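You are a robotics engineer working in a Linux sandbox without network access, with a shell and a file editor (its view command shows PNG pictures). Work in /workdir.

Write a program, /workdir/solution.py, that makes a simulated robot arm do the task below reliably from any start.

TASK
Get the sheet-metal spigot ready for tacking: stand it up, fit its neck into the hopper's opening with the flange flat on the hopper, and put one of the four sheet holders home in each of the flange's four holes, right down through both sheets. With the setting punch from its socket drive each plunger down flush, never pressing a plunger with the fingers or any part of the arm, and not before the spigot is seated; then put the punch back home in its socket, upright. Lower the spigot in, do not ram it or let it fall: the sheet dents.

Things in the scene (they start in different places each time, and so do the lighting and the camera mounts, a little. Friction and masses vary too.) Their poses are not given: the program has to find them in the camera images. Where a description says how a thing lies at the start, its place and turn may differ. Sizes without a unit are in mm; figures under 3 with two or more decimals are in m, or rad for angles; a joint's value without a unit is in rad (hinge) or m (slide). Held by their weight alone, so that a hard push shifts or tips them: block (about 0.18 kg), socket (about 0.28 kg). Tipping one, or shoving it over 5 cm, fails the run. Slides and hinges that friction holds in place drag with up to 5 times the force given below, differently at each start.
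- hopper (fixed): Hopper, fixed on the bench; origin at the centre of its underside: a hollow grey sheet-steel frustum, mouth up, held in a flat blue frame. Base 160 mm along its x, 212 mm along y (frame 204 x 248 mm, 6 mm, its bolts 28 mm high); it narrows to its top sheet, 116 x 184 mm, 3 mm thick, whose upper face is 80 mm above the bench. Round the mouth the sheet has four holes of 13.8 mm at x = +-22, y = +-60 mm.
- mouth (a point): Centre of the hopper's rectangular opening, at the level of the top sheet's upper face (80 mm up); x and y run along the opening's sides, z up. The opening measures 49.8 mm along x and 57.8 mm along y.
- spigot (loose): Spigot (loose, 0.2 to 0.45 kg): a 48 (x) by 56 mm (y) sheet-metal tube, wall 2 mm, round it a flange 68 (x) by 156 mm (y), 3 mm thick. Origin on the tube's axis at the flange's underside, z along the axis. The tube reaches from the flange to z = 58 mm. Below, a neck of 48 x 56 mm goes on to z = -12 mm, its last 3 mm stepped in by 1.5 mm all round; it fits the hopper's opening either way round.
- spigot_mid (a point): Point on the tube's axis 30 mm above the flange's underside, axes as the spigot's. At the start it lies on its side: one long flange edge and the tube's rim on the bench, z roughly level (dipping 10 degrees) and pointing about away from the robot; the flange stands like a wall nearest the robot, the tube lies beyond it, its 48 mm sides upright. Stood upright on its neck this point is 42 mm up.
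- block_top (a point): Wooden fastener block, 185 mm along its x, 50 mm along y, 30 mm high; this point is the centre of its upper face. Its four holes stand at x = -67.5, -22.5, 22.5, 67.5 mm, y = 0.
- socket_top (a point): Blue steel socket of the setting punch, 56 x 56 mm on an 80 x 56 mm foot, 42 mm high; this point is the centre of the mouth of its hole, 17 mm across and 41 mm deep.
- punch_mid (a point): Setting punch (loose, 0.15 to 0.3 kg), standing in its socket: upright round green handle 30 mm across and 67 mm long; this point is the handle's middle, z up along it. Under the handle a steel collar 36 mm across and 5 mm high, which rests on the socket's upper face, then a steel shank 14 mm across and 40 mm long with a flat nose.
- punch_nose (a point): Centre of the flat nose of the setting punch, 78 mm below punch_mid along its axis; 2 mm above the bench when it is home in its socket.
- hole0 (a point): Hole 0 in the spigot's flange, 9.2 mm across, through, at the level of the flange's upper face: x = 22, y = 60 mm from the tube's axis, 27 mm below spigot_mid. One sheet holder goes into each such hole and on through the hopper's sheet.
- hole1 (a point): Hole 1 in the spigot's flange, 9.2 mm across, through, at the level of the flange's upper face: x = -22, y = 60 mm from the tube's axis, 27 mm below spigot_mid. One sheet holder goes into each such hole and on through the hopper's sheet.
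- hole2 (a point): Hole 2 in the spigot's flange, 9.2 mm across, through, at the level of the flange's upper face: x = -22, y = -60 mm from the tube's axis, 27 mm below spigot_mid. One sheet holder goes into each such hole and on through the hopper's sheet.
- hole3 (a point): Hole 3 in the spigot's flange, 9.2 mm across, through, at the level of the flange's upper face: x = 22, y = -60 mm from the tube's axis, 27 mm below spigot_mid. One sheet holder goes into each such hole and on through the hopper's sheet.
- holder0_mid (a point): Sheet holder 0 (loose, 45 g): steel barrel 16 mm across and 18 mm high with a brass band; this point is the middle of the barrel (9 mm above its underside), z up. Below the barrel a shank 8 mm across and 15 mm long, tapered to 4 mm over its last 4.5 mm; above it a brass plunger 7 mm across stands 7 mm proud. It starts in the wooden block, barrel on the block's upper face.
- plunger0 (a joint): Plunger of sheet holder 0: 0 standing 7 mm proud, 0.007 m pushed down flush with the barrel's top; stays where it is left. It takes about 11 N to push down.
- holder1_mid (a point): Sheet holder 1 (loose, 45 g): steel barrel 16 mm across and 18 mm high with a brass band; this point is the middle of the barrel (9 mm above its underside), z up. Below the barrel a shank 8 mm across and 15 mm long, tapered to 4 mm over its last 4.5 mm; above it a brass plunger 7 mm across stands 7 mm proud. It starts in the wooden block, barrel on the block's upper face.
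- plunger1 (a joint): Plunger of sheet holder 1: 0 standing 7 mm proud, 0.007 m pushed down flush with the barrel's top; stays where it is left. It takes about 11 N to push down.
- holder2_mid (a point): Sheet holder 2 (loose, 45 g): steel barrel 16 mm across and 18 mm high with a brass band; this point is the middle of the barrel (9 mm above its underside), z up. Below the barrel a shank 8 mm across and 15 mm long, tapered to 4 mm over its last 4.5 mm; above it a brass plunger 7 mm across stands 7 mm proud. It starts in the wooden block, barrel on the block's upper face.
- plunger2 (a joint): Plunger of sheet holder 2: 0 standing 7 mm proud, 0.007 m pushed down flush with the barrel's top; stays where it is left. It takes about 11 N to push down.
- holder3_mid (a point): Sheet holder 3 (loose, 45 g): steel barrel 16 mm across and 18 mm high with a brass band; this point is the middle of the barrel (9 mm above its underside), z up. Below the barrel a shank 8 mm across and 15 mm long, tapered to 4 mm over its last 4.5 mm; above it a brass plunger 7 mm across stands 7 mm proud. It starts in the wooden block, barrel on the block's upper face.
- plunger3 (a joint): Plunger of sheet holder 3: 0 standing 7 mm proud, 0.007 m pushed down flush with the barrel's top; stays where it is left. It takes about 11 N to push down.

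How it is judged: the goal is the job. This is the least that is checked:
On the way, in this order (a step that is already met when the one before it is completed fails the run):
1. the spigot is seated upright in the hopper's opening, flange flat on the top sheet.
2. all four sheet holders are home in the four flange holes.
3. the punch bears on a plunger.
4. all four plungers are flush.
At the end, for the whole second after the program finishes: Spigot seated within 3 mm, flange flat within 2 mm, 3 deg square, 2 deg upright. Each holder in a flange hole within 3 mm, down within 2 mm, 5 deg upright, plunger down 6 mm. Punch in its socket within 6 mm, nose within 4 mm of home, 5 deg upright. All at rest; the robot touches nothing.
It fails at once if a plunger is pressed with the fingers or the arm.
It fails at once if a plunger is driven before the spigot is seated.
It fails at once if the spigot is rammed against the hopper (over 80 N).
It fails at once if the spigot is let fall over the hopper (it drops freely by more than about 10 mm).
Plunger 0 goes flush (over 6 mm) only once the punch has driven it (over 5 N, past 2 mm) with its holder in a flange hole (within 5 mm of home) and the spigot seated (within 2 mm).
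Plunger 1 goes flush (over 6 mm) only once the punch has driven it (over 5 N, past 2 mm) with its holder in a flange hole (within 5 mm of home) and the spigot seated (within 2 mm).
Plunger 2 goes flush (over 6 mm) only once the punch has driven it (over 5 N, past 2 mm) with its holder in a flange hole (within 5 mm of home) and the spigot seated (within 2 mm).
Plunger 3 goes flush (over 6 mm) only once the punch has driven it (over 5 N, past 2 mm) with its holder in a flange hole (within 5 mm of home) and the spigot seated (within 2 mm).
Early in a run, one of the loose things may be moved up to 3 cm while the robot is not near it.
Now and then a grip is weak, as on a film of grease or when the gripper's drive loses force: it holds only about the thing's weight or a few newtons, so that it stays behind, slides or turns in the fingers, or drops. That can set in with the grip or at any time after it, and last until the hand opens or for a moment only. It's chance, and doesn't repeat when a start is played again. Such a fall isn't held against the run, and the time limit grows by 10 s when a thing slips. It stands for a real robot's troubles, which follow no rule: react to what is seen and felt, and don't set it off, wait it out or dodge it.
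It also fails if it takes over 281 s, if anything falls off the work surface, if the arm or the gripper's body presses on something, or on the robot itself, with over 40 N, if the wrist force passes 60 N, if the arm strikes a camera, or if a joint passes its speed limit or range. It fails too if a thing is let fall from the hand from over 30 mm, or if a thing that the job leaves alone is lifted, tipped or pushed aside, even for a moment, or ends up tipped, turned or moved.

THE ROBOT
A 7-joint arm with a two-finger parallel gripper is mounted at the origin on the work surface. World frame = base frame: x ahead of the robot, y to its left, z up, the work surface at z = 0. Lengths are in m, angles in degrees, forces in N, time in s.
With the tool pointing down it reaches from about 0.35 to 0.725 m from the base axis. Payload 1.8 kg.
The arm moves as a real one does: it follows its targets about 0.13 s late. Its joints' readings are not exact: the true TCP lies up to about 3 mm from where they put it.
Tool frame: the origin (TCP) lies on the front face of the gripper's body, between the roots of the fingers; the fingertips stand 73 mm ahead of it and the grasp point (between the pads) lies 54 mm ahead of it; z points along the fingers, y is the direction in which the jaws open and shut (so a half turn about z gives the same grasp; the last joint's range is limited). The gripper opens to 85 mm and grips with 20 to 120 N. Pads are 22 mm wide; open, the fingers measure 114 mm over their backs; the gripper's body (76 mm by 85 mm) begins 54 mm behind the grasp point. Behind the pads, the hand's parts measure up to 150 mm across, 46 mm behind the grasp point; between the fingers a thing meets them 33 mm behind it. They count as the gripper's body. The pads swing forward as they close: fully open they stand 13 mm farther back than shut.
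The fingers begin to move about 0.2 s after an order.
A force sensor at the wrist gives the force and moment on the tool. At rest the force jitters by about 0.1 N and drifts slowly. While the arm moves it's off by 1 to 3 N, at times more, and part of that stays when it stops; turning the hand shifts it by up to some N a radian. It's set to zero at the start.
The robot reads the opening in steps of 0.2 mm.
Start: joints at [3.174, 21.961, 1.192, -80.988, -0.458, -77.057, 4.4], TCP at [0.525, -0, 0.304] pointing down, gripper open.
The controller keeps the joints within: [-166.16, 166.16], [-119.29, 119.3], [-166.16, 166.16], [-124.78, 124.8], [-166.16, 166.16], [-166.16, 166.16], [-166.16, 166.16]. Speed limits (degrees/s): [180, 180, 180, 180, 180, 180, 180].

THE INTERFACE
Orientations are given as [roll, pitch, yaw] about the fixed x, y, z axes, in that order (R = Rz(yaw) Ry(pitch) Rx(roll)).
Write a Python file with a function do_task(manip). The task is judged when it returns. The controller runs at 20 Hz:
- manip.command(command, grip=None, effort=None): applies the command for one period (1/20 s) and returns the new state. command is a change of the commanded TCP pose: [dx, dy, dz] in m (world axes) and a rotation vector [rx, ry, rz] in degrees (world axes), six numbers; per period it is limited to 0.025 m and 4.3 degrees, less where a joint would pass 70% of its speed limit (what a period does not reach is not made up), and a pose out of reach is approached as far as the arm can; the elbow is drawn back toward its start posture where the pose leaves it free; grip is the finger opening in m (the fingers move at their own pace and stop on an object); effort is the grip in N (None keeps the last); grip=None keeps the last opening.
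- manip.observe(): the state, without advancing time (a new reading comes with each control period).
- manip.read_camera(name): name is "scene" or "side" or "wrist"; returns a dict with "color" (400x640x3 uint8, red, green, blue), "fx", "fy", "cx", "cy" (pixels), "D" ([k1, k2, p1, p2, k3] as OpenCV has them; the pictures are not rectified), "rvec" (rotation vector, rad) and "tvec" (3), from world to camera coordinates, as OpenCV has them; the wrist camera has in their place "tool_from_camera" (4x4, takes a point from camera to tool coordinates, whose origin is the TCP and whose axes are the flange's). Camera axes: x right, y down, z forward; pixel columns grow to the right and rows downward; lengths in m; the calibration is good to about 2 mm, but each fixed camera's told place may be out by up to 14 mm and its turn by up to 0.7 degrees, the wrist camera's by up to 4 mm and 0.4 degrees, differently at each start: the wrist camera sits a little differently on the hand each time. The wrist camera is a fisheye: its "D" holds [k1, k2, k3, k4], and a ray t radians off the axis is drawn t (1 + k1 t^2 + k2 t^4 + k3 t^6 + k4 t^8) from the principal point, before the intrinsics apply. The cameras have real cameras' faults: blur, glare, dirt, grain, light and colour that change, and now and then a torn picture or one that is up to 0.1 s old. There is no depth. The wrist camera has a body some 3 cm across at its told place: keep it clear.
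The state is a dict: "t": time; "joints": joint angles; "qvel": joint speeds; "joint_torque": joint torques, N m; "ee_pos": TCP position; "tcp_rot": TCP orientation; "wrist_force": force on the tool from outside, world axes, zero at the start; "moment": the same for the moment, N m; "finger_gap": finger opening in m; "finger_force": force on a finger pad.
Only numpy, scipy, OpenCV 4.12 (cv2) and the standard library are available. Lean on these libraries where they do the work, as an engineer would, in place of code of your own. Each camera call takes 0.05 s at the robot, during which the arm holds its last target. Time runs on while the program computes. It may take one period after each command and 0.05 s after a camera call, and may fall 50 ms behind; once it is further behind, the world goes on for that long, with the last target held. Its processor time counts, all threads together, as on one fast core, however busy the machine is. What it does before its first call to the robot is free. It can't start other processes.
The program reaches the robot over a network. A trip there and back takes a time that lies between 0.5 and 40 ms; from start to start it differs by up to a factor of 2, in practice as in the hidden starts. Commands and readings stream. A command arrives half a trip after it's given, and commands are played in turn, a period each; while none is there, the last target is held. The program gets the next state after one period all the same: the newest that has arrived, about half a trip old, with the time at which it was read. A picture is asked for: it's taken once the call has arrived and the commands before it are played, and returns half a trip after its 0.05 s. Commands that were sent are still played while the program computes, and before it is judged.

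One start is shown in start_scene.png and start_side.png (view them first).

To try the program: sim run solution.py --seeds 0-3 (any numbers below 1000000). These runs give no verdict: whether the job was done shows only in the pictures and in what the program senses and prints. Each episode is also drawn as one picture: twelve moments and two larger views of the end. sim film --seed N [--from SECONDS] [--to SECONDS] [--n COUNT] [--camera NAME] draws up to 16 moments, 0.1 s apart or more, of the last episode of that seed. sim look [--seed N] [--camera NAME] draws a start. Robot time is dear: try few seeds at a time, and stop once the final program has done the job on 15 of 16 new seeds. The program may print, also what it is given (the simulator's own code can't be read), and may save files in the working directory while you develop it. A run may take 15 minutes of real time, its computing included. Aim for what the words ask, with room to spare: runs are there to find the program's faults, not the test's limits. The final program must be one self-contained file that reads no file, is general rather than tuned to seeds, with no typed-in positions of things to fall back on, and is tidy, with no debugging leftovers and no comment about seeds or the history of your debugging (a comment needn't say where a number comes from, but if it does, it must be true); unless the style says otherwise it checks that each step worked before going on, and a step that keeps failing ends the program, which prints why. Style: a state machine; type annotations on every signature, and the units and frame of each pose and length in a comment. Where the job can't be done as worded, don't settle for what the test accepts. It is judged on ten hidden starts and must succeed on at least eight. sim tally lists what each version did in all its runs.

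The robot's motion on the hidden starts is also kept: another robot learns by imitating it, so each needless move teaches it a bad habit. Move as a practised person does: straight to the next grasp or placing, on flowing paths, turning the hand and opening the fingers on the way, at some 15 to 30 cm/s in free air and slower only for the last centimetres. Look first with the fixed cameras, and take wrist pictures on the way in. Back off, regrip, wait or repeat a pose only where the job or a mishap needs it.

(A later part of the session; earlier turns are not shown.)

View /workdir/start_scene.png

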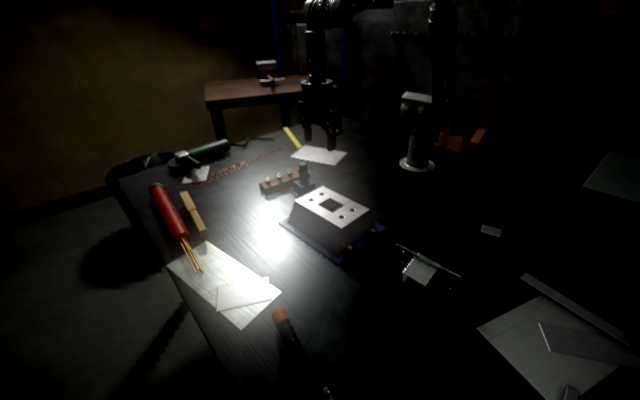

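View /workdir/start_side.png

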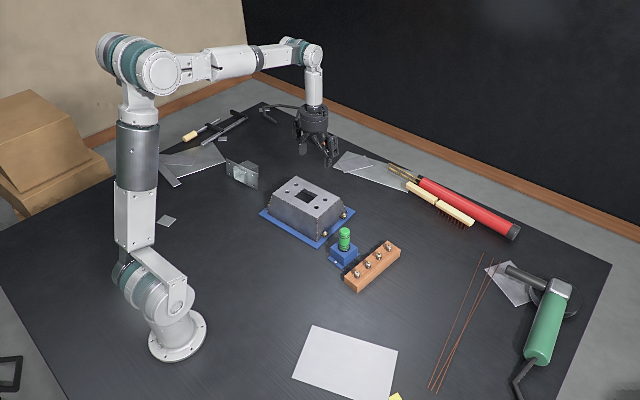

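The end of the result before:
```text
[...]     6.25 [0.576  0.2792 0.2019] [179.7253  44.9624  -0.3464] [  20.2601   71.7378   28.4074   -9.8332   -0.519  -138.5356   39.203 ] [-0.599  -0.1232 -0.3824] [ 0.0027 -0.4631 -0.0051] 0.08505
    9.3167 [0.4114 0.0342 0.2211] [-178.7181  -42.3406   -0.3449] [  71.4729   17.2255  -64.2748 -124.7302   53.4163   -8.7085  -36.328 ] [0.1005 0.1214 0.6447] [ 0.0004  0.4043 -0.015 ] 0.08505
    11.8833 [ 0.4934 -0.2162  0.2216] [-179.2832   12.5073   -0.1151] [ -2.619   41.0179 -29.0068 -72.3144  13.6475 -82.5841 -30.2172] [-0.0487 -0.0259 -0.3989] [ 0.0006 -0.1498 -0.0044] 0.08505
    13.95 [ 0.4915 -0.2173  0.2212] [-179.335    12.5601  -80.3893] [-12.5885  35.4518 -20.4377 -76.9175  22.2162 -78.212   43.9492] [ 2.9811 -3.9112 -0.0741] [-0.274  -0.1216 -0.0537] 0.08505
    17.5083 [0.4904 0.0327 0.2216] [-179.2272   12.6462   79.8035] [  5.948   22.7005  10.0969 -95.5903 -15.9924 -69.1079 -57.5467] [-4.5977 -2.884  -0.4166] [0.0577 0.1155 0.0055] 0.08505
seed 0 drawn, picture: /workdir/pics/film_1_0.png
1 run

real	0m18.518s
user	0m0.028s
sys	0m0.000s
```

```bash
cd /workdir; cat > dev/kin.py <<'E'
import numpy as np,pickle,cv2,itertools
from scipy.spatial.transform import Rotation as Ro
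from scipy.optimize import least_squares
np.set_printoptions(precision=5,suppress=True,linewidth=150)
o=pickle.load(open('dev/data/probe0.pkl','rb'))
Q=np.radians([s['joints'] for c,s in o['log']]);P=np.array([s['ee_pos'] for c,s in o['log']]);R=Ro.from_euler('xyz',[s['tcp_rot'] for c,s in o['log']],degrees=True)
best=[]
for sg in itertools.product([1,-1],repeat=7):
  for y0 in (0,90,180,270):
    r=Ro.identity(len(Q[::20]))
    for i in range(7):
        a=np.array([0,0,1.]) if i%2==0 else np.array([0,1.,0])
        r=r*Ro.from_rotvec(Q[::20,i:i+1]*a*sg[i])
    r=r*Ro.from_euler('z',y0,degrees=True)
    best.append(((r.inv()*R[::20]).magnitude().max(),sg,y0))
best.sort(); print(best[:3])
_,sg,y0=best[0]
r=Ro.identity(len(Q));A=[np.tile(np.eye(3),(len(Q),1,1))]
for i in range(7):
    a=np.array([0,0,1.]) if i%2==0 else np.array([0,1.,0])
    r=r*Ro.from_rotvec(Q[:,i:i+1]*a*sg[i]);A.append(r.as_matrix())
M=np.concatenate(A,2).reshape(-1,24)
x=np.linalg.lstsq(M,P.ravel(),rcond=1e-6)[0];print(x.reshape(-1,3),np.abs(M@x-P.ravel()).max())
I=[p[0]['color'][...,::-1] for p in o['pics']]
cv2.imwrite('m.png',np.vstack([np.hstack(I[3*k:3*k+3]) for k in range(3)]))
C=np.cumsum([c[:3] for c,s in o['log']],0)+P[0]
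for i in range(34,78):
    s=o['log'][i][1];print(i,round(s['t'],3),C[i],P[i],s['wrist_force'])
for i in range(0,36): print(o['log'][i][1]['t'],o['log'][i][1]['finger_gap'],o['log'][i][1]['finger_force'])
E
python3 dev/kin.py
```

View /workdir/m.png

View /workdir/pics/film_1_0.png

```text
[(np.float64(0.0003671561219984977), (1, 1, 1, -1, 1, -1, 1), 180), (np.float64(1.3657417500157107), (-1, 1, -1, -1, 1, -1, 1), 180), (np.float64(1.3678391309636042), (-1, 1, -1, -1, -1, -1, 1), 180)]
[[ 0.       0.       0.10682]
 [-0.       0.03036  0.10682]
 [ 0.       0.03036  0.22062]
 [ 0.      -0.02881  0.22062]
 [ 0.      -0.02881  0.18332]
 [-0.      -0.01987  0.18332]
 [ 0.      -0.01986  0.1182 ]
 [ 0.       0.       0.1182 ]] 5.551115123125783e-16
34 2.067 [0.52434 0.006   0.30192] [0.52434 0.006   0.30192] [ 0.21521  0.02107 -0.17921]
35 2.117 [0.52434 0.006   0.30192] [0.52434 0.00601 0.30192] [ 0.08955  0.13469 -0.09286]
36 2.233 [0.5242  0.00677 0.30184] [0.52434 0.006   0.30192] [ 0.07992  0.2196  -0.20545]
37 2.283 [0.52379 0.00906 0.30159] [0.52434 0.006   0.30192] [ 0.0723   0.08041 -0.15322]
38 2.333 [0.52312 0.01286 0.30119] [0.52433 0.00597 0.30198] [ 0.17766  0.55546 -0.35971]
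39 2.383 [0.52218 0.01811 0.30063] [0.52437 0.00563 0.30243] [-0.06889 -0.16506 -0.52339]
40 2.433 [0.52099 0.02477 0.29991] [0.52423 0.00549 0.30293] [ 0.46321  0.1122  -0.12251]
41 2.483 [0.51956 0.03275 0.29906] [0.52342 0.00609 0.30304] [-0.04576 -1.6348   0.08047]
42 2.533 [0.51792 0.04198 0.29807] [0.52218 0.01031 0.3026 ] [-1.20394 -0.66301  0.16977]
43 2.583 [0.51607 0.05235 0.29696] [0.52075 0.0161  0.30198] [-0.05305 -1.2822   0.22074]
44 2.633 [0.51403 0.06374 0.29574] [0.51933 0.02492 0.30107] [ 0.14186 -0.9081   0.01808]
45 2.683 [0.51183 0.07604 0.29442] [0.51782 0.03564 0.29998] [-0.05052 -0.82211 -0.61741]
46 2.733 [0.5095  0.0891  0.29302] [0.51617 0.04845 0.29874] [ 0.88302 -0.05761 -1.1938 ]
47 2.783 [0.50706 0.10278 0.29155] [0.5142  0.06299 0.29722] [ 1.2399   0.55425 -1.6093 ]
48 2.833 [0.50453 0.11695 0.29004] [0.51191 0.07621 0.29595] [ 0.18611  0.53449 -0.17689]
49 2.883 [0.50194 0.13143 0.28848] [0.50957 0.08954 0.29472] [ 0.31738 -1.10769  0.3251 ]
50 2.933 [0.49933 0.14607 0.28692] [0.50697 0.10326 0.29325] [ 0.27591  0.5395  -0.21135]
51 2.983 [0.49671 0.16071 0.28535] [0.50438 0.1168  0.2924 ] [ 0.03313 -1.06134  0.22762]
52 3.033 [0.49413 0.17519 0.2838 ] [0.5018  0.1306  0.29194] [ 0.53868 -0.82222  1.35162]
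53 3.083 [0.4916  0.18935 0.28228] [0.49912 0.14458 0.29112] [0.88359 1.01775 1.01298]
54 3.133 [0.48916 0.20304 0.28081] [0.49601 0.15877 0.28933] [ 0.06485 -0.04077  0.15562]
55 3.183 [0.48682 0.2161  0.27941] [0.49242 0.17301 0.28695] [ 0.01276 -0.40847 -0.43961]
56 3.233 [0.48463 0.22839 0.2781 ] [0.48878 0.18701 0.28467] [ 0.43756 -0.5888  -0.80982]
57 3.283 [0.48259 0.23979 0.27687] [0.48566 0.20096 0.28306] [ 0.42294 -0.42479 -0.34757]
58 3.333 [0.48074 0.25015 0.27576] [0.4828  0.21489 0.2817 ] [ 0.35328 -0.35256 -0.45564]
59 3.383 [0.47909 0.25938 0.27478] [0.48041 0.22772 0.28026] [-0.51091  0.66556 -0.77787]
60 3.433 [0.47767 0.26737 0.27392] [0.47875 0.23811 0.27918] [-0.21561  0.28517  0.73929]
61 3.483 [0.47648 0.27402 0.27321] [0.47714 0.24782 0.27815] [ 0.20213  0.81459 -0.38201]
62 3.533 [0.47554 0.27928 0.27264] [0.47534 0.25708 0.27713] [ 0.52334  0.49007 -1.11343]
63 3.583 [0.47486 0.28307 0.27224] [0.47385 0.26509 0.27628] [-0.27994  0.54701 -0.16841]
64 3.633 [0.47445 0.28536 0.27199] [0.47317 0.27111 0.27564] [-0.7052   0.5131  -1.01878]
65 3.683 [0.47432 0.28613 0.27191] [0.47316 0.27518 0.27514] [-0.03467  0.39281  0.02351]
66 3.733 [0.47432 0.28613 0.27191] [0.47327 0.27803 0.27471] [ 0.09967  0.20936 -0.16652]
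67 3.783 [0.47432 0.28613 0.27191] [0.47317 0.28018 0.27434] [ 0.01139 -0.00329  0.15128]
68 3.833 [0.47432 0.28613 0.27191] [0.47314 0.28141 0.27409] [0.0139  0.20409 0.0097 ]
69 3.883 [0.47432 0.28613 0.27191] [0.47351 0.28146 0.27399] [ 0.05267  0.10887 -0.15757]
70 3.933 [0.47432 0.28613 0.27191] [0.47419 0.28079 0.274  ] [-0.25537  0.18908 -0.43809]
71 3.983 [0.47432 0.28613 0.27191] [0.47468 0.28021 0.27401] [-0.16538  0.05369  0.10081]
72 4.033 [0.47432 0.28613 0.27191] [0.47502 0.27978 0.27397] [-0.29371  0.28584  0.07703]
73 4.083 [0.47432 0.28613 0.27191] [0.4753  0.27944 0.27397] [ 0.02232 -0.04834 -0.06007]
74 4.133 [0.47432 0.28613 0.27191] [0.47535 0.27936 0.27392] [ 0.00135 -0.121   -0.02238]
75 4.183 [0.47432 0.28613 0.27191] [0.47545 0.27925 0.27389] [ 0.02318 -0.00402 -0.199  ]
76 4.3 [0.47459 0.28613 0.27172] [0.47532 0.27952 0.27387] [ 0.11894  0.09873 -0.06785]
77 4.35 [0.47541 0.28613 0.27114] [0.47521 0.27974 0.27387] [-0.09211 -0.04943 -0.29498]
0.2417 0.085374 0.0
0.2917 0.085374 0.0
0.3417 0.085374 0.0
0.3917 0.085374 0.0
0.4417 0.081972 0.0
0.4917 0.075492 0.0
0.5417 0.068688 0.0
0.5917 0.061560000000000004 0.0
0.6417 0.054108 0.0
0.6917 0.046494 0.0
0.7417 0.0405 0.0
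0.7917 0.040014 0.0
0.9 0.040014 0.0
0.95 0.040014 0.0
1.0 0.040014 0.0
1.05 0.040014 0.0
1.1 0.03645 0.0
1.15 0.029160000000000002 0.0
1.2 0.021708 0.0
1.25 0.016362 0.0
1.3 0.016038 0.0
1.35 0.016038 0.0
1.4 0.016038 0.0
1.45 0.016038 0.0
1.5667 0.016038 0.0
1.6167 0.016038 0.0
1.6667 0.016038 0.0
1.7167 0.016038 0.0
1.7667 0.012474 0.0
1.8167 0.005184 0.0
1.8667 0.000324 0.0
1.9167 0.0 0.0
1.9667 0.0 0.0
2.0167 0.0 0.0
2.0667 0.0 0.0
2.1167 0.0 0.0
```

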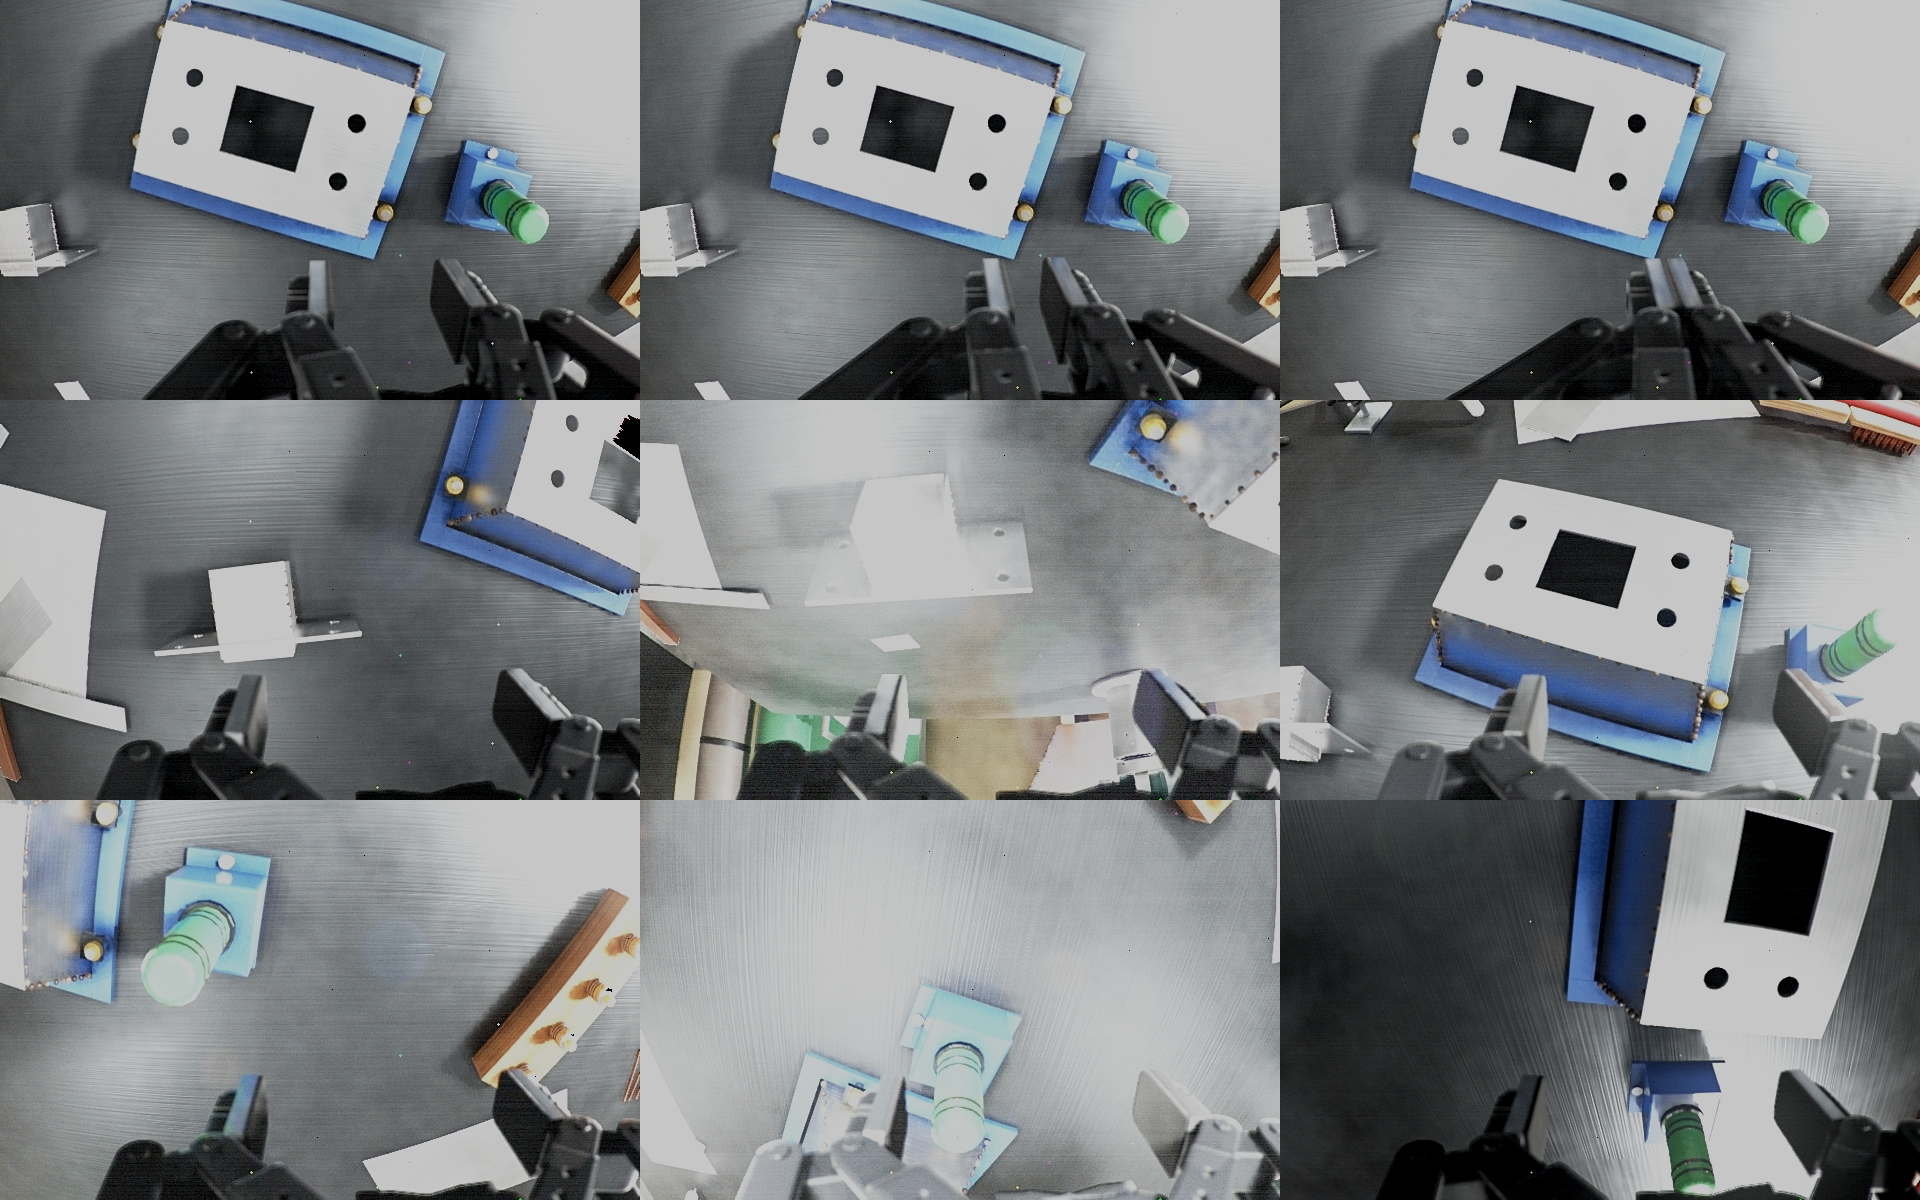

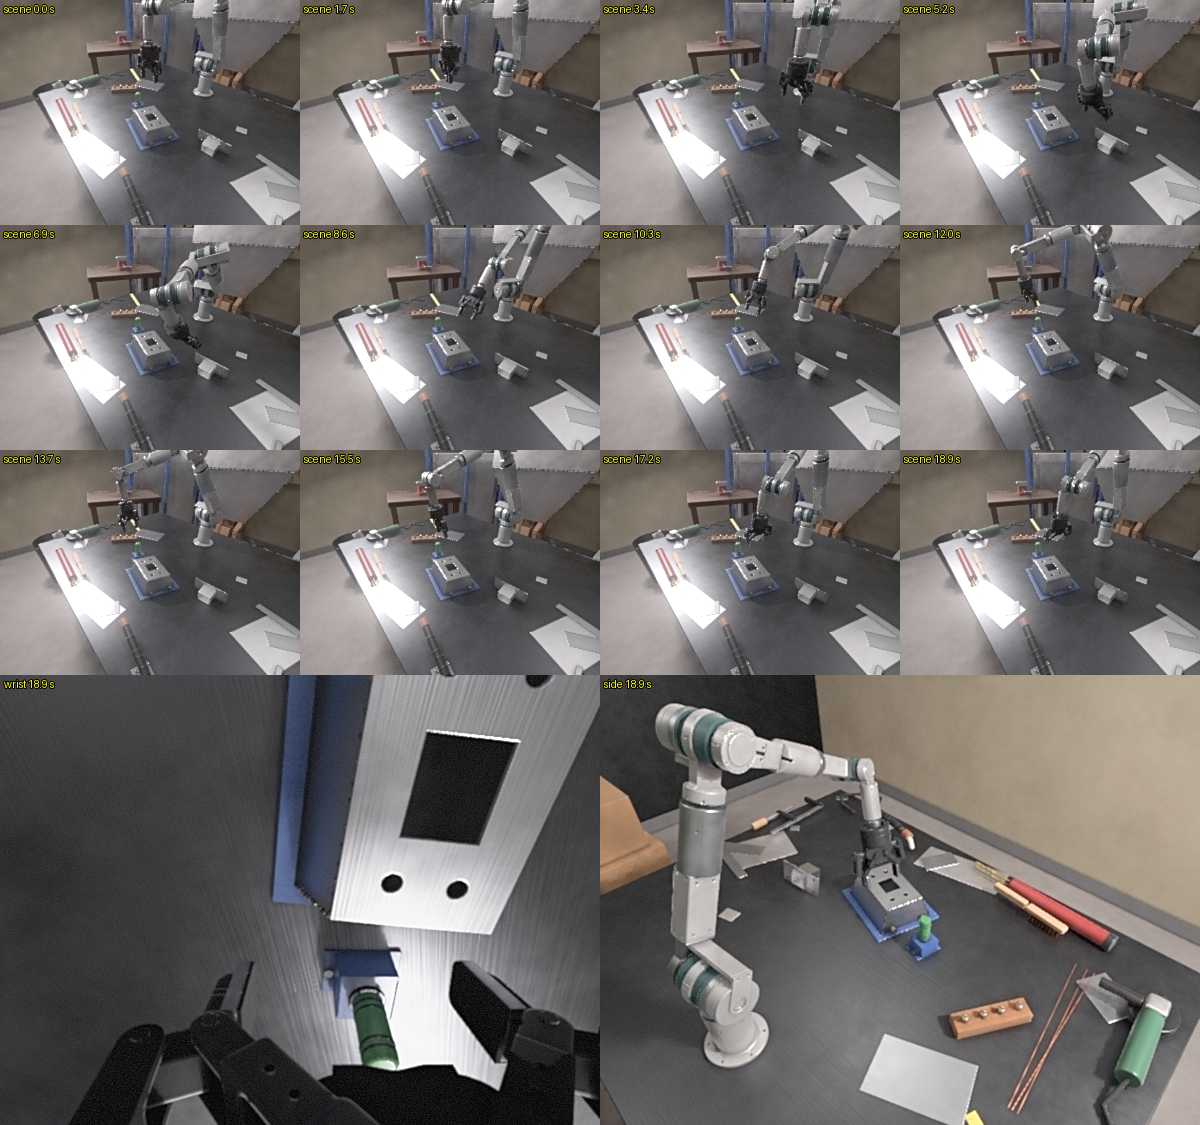

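```bash
cd /workdir; cat > dev/probe1.py <<'E'
import numpy as np, pickle, os, glob, hashlib
def do_task(m):
    s=m.observe()
    out={'s':s}
    for c in ('side','scene','wrist'):
        out[c]=m.read_camera(c)
    h=hashlib.md5(out['side']['color'].tobytes()).hexdigest()[:6]
    pickle.dump(out,open(f'/workdir/dev/data/start_{h}.pkl','wb'))
    print(h,np.round(s['ee_pos'],4),np.round(s['tcp_rot'],2),np.round(out['side']['tvec'],4),np.round(out['wrist']['tool_from_camera'][:3,3],4))
E
time sim run dev/probe1.py --seeds 0-19 > dev/p1.txt; grep -v -e peaks -e printed -e drawn dev/p1.txt
```

```text
seed 0: ran (1.5 s)
    7c8b57 [0.5243 0.006  0.3019] [-1.7924e+02  1.3000e-01  4.1000e-01] [-0.3641  0.3115  0.9744] [ 0.0728 -0.0211 -0.0695]
seed 1: ran (1.51 s)
    25447d [0.5243 0.006  0.3019] [-1.7924e+02  1.3000e-01  4.1000e-01] [-0.3491  0.3297  0.9796] [ 0.0728 -0.0211 -0.0695]
seed 2: ran (1.48 s)
    a3fed1 [0.5243 0.006  0.3019] [-1.7924e+02  1.3000e-01  4.1000e-01] [-0.3683  0.341   0.985 ] [ 0.0728 -0.0211 -0.0695]
seed 3: ran (1.5 s)
    cc7447 [0.5243 0.006  0.3019] [-1.7924e+02  1.3000e-01  4.1000e-01] [-0.3562  0.321   0.9616] [ 0.0728 -0.0211 -0.0695]
seed 4: ran (1.48 s)
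    67d43b [0.5243 0.006  0.3019] [-1.7924e+02  1.3000e-01  4.1000e-01] [-0.3634  0.3032  1.0131] [ 0.0728 -0.0211 -0.0695]
seed 5: ran (1.48 s)
    5b1460 [0.5243 0.006  0.3019] [-1.7924e+02  1.3000e-01  4.1000e-01] [-0.3384  0.3487  0.9912] [ 0.0728 -0.0211 -0.0695]
seed 6: ran (1.48 s)
    032c29 [0.5243 0.006  0.3019] [-1.7924e+02  1.3000e-01  4.1000e-01] [-0.371   0.3235  0.9812] [ 0.0728 -0.0211 -0.0695]
seed 7: ran (1.5 s)
    e083fd [0.5243 0.006  0.3019] [-1.7924e+02  1.3000e-01  4.1000e-01] [-0.3304  0.3189  1.0094] [ 0.0728 -0.0211 -0.0695]
seed 8: ran (1.49 s)
    8f7ebd [0.5243 0.006  0.3019] [-1.7924e+02  1.3000e-01  4.1000e-01] [-0.372   0.3287  1.0067] [ 0.0728 -0.0211 -0.0695]
seed 9: ran (1.49 s)
    3c378c [0.5243 0.006  0.3019] [-1.7924e+02  1.3000e-01  4.1000e-01] [-0.3583  0.3243  0.9775] [ 0.0728 -0.0211 -0.0695]
seed 10: ran (1.49 s)
    44ee06 [0.5243 0.006  0.3019] [-1.7924e+02  1.3000e-01  4.1000e-01] [-0.3618  0.3377  0.9898] [ 0.0728 -0.0211 -0.0695]
seed 11: ran (1.49 s)
    d8622a [0.5243 0.006  0.3019] [-1.7924e+02  1.3000e-01  4.1000e-01] [-0.3488  0.3229  1.0237] [ 0.0728 -0.0211 -0.0695]
seed 12: ran (1.5 s)
    105a9e [0.5243 0.006  0.3019] [-1.7924e+02  1.3000e-01  4.1000e-01] [-0.3274  0.3432  1.0004] [ 0.0728 -0.0211 -0.0695]
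seed 13: ran (1.51 s)
    7341b8 [0.5243 0.006  0.3019] [-1.7924e+02  1.3000e-01  4.1000e-01] [-0.3512  0.3362  1.0035] [ 0.0728 -0.0211 -0.0695]
seed 14: ran (1.5 s)
    e8b47d [0.5243 0.006  0.3019] [-1.7924e+02  1.3000e-01  4.1000e-01] [-0.3663  0.3252  0.9895] [ 0.0728 -0.0211 -0.0695]
seed 15: ran (1.5 s)
    0a6882 [0.5243 0.006  0.3019] [-1.7924e+02  1.3000e-01  4.1000e-01] [-0.3578  0.3347  0.9892] [ 0.0728 -0.0211 -0.0695]
seed 16: ran (1.5 s)
    8bd06d [0.5243 0.006  0.3019] [-1.7924e+02  1.3000e-01  4.1000e-01] [-0.3677  0.3079  0.9917] [ 0.0728 -0.0211 -0.0695]
seed 17: ran (1.49 s)
    0e150a [0.5243 0.006  0.3019] [-1.7924e+02  1.3000e-01  4.1000e-01] [-0.3608  0.3136  0.9894] [ 0.0728 -0.0211 -0.0695]
seed 18: ran (1.48 s)
    2ed0dc [0.5243 0.006  0.3019] [-1.7924e+02  1.3000e-01  4.1000e-01] [-0.3437  0.3458  0.998 ] [ 0.0728 -0.0211 -0.0695]
seed 19: ran (1.49 s)
    c8b998 [0.5243 0.006  0.3019] [-1.7924e+02  1.3000e-01  4.1000e-01] [-0.3558  0.3213  0.9985] [ 0.0728 -0.0211 -0.0695]
20 run

real	0m20.434s
user	0m0.027s
sys	0m0.000s
```

```bash
cd /workdir; python3 - <<'E'
import re,os,pickle,cv2,numpy as np
t=open('dev/p1.txt').read()
hs=re.findall(r'\n    ([0-9a-f]{6}) \[',t)
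for i,h in enumerate(hs): os.rename(f'dev/data/start_{h}.pkl',f'dev/data/start_{i}.pkl')
D=[pickle.load(open(f'dev/data/start_{i}.pkl','rb')) for i in range(20)]
I=[cv2.resize(d['side']['color'][130:350,170:490,::-1],None,fx=1.5,fy=1.5,interpolation=cv2.INTER_CUBIC) for d in D]
cv2.imwrite('m.png',np.vstack([np.hstack(I[4*k:4*k+4]) for k in range(5)]))
I=[cv2.resize(d['wrist']['color'][...,::-1],None,fx=.75,fy=.75) for d in D]
cv2.imwrite('m2.png',np.vstack([np.hstack(I[4*k:4*k+4]) for k in range(5)]))
for c in ('side','scene'):
    R=cv2.Rodrigues(D[0][c]['rvec'])[0];print(-R.T@D[0][c]['tvec'])
E
```

View /workdir/m.png

View /workdir/m2.png

```text
[-0.12136771 -0.61750243  0.88491266]
[0.97489806 0.54940814 0.55929553]
```

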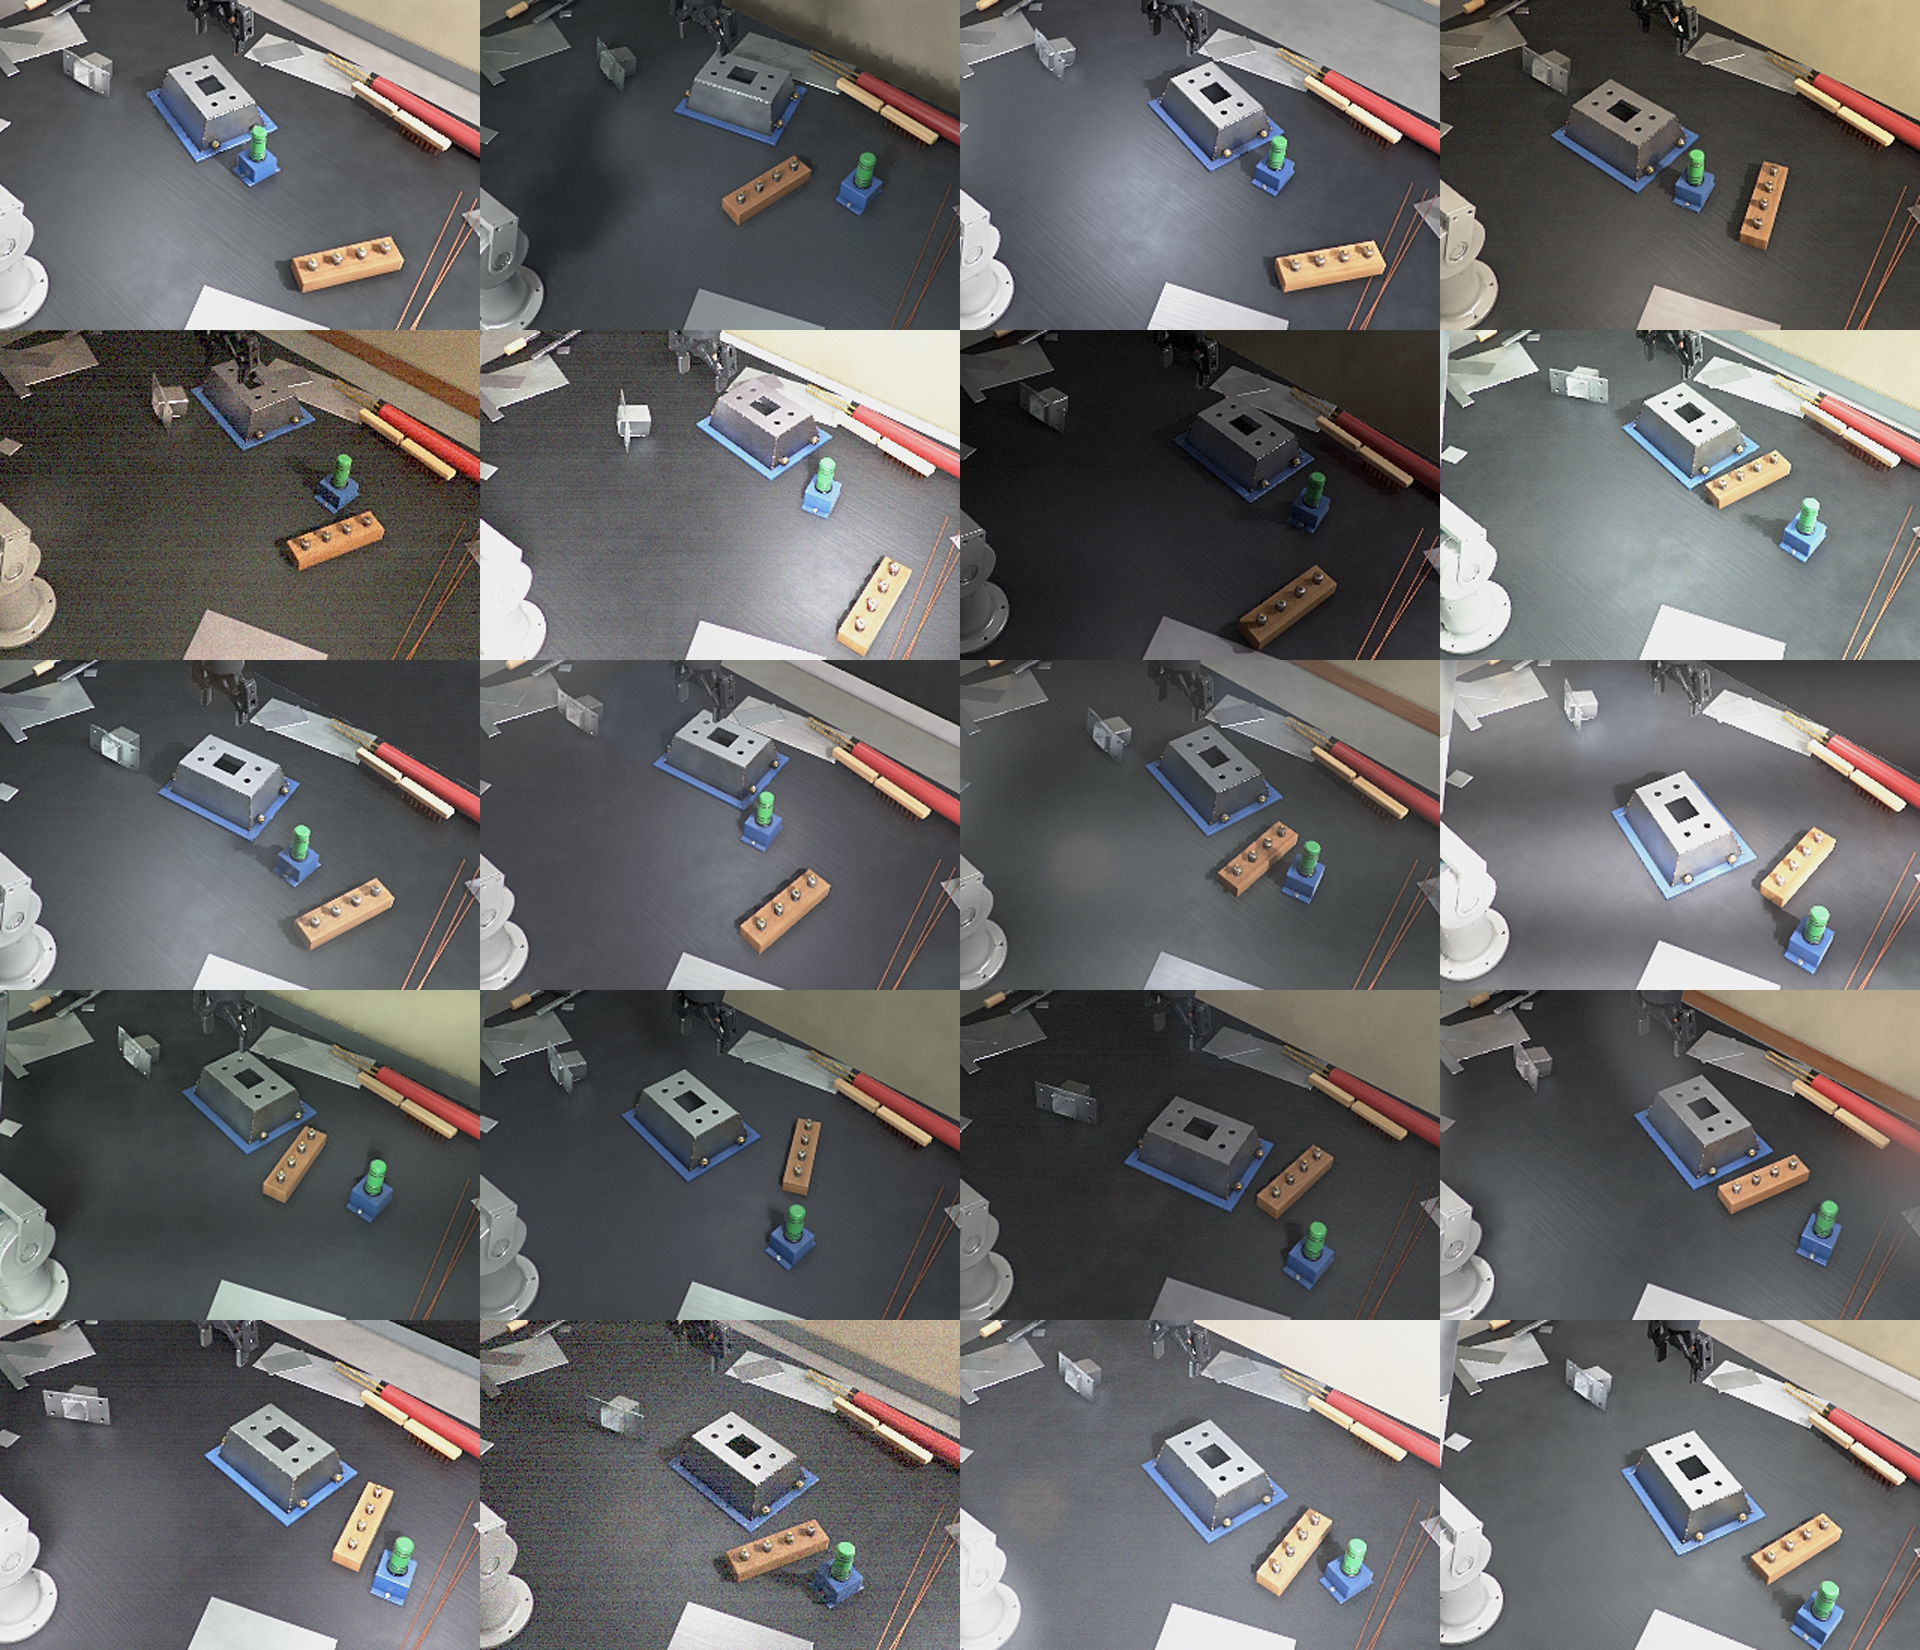

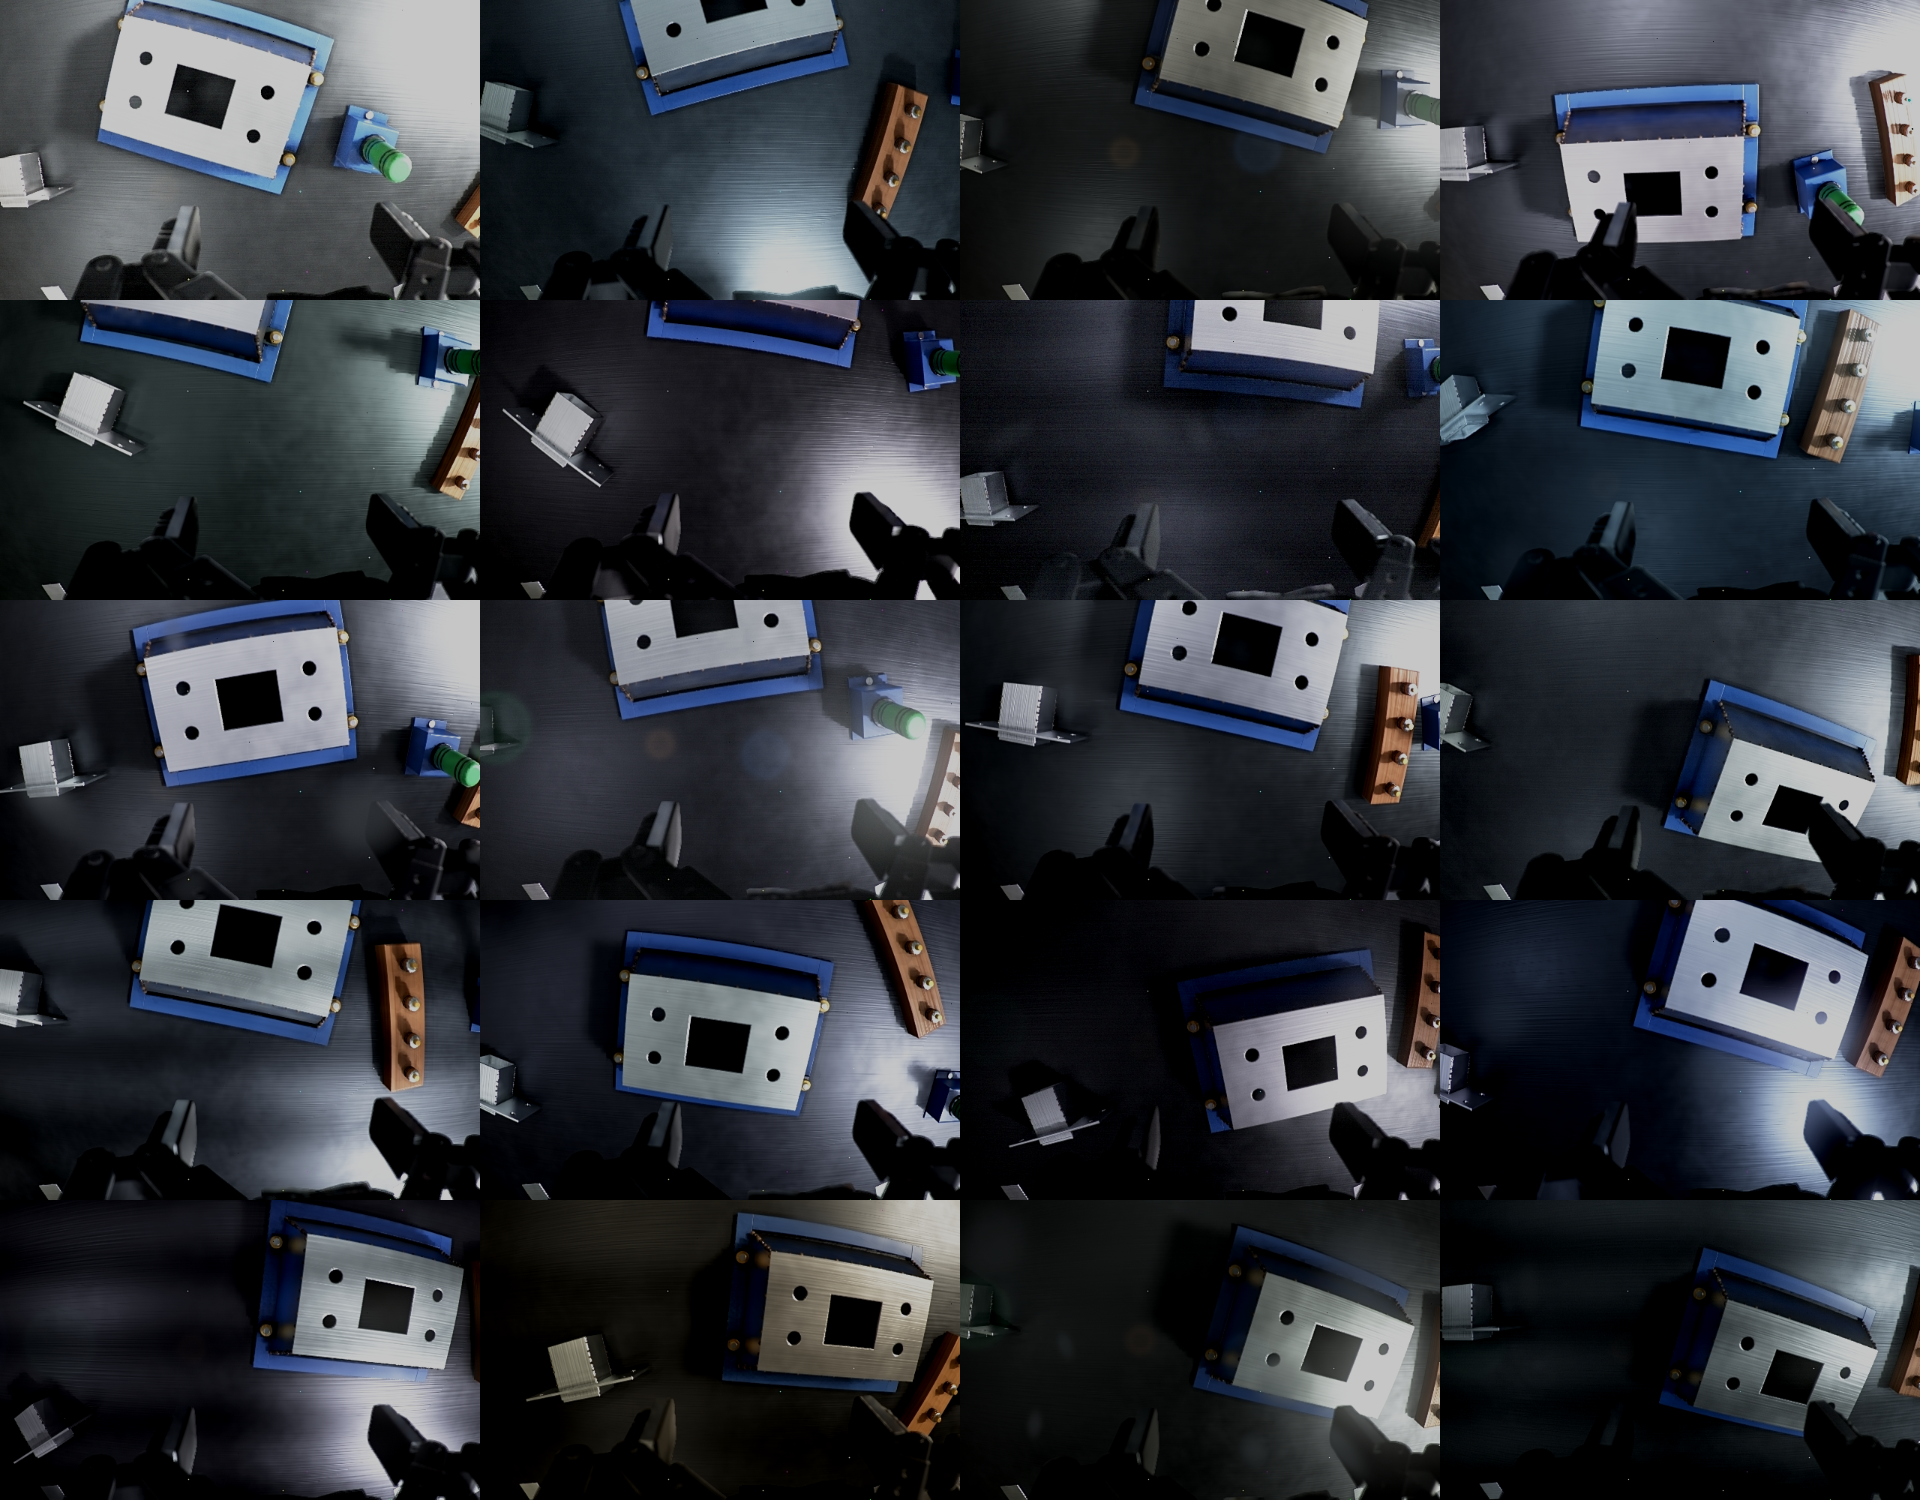

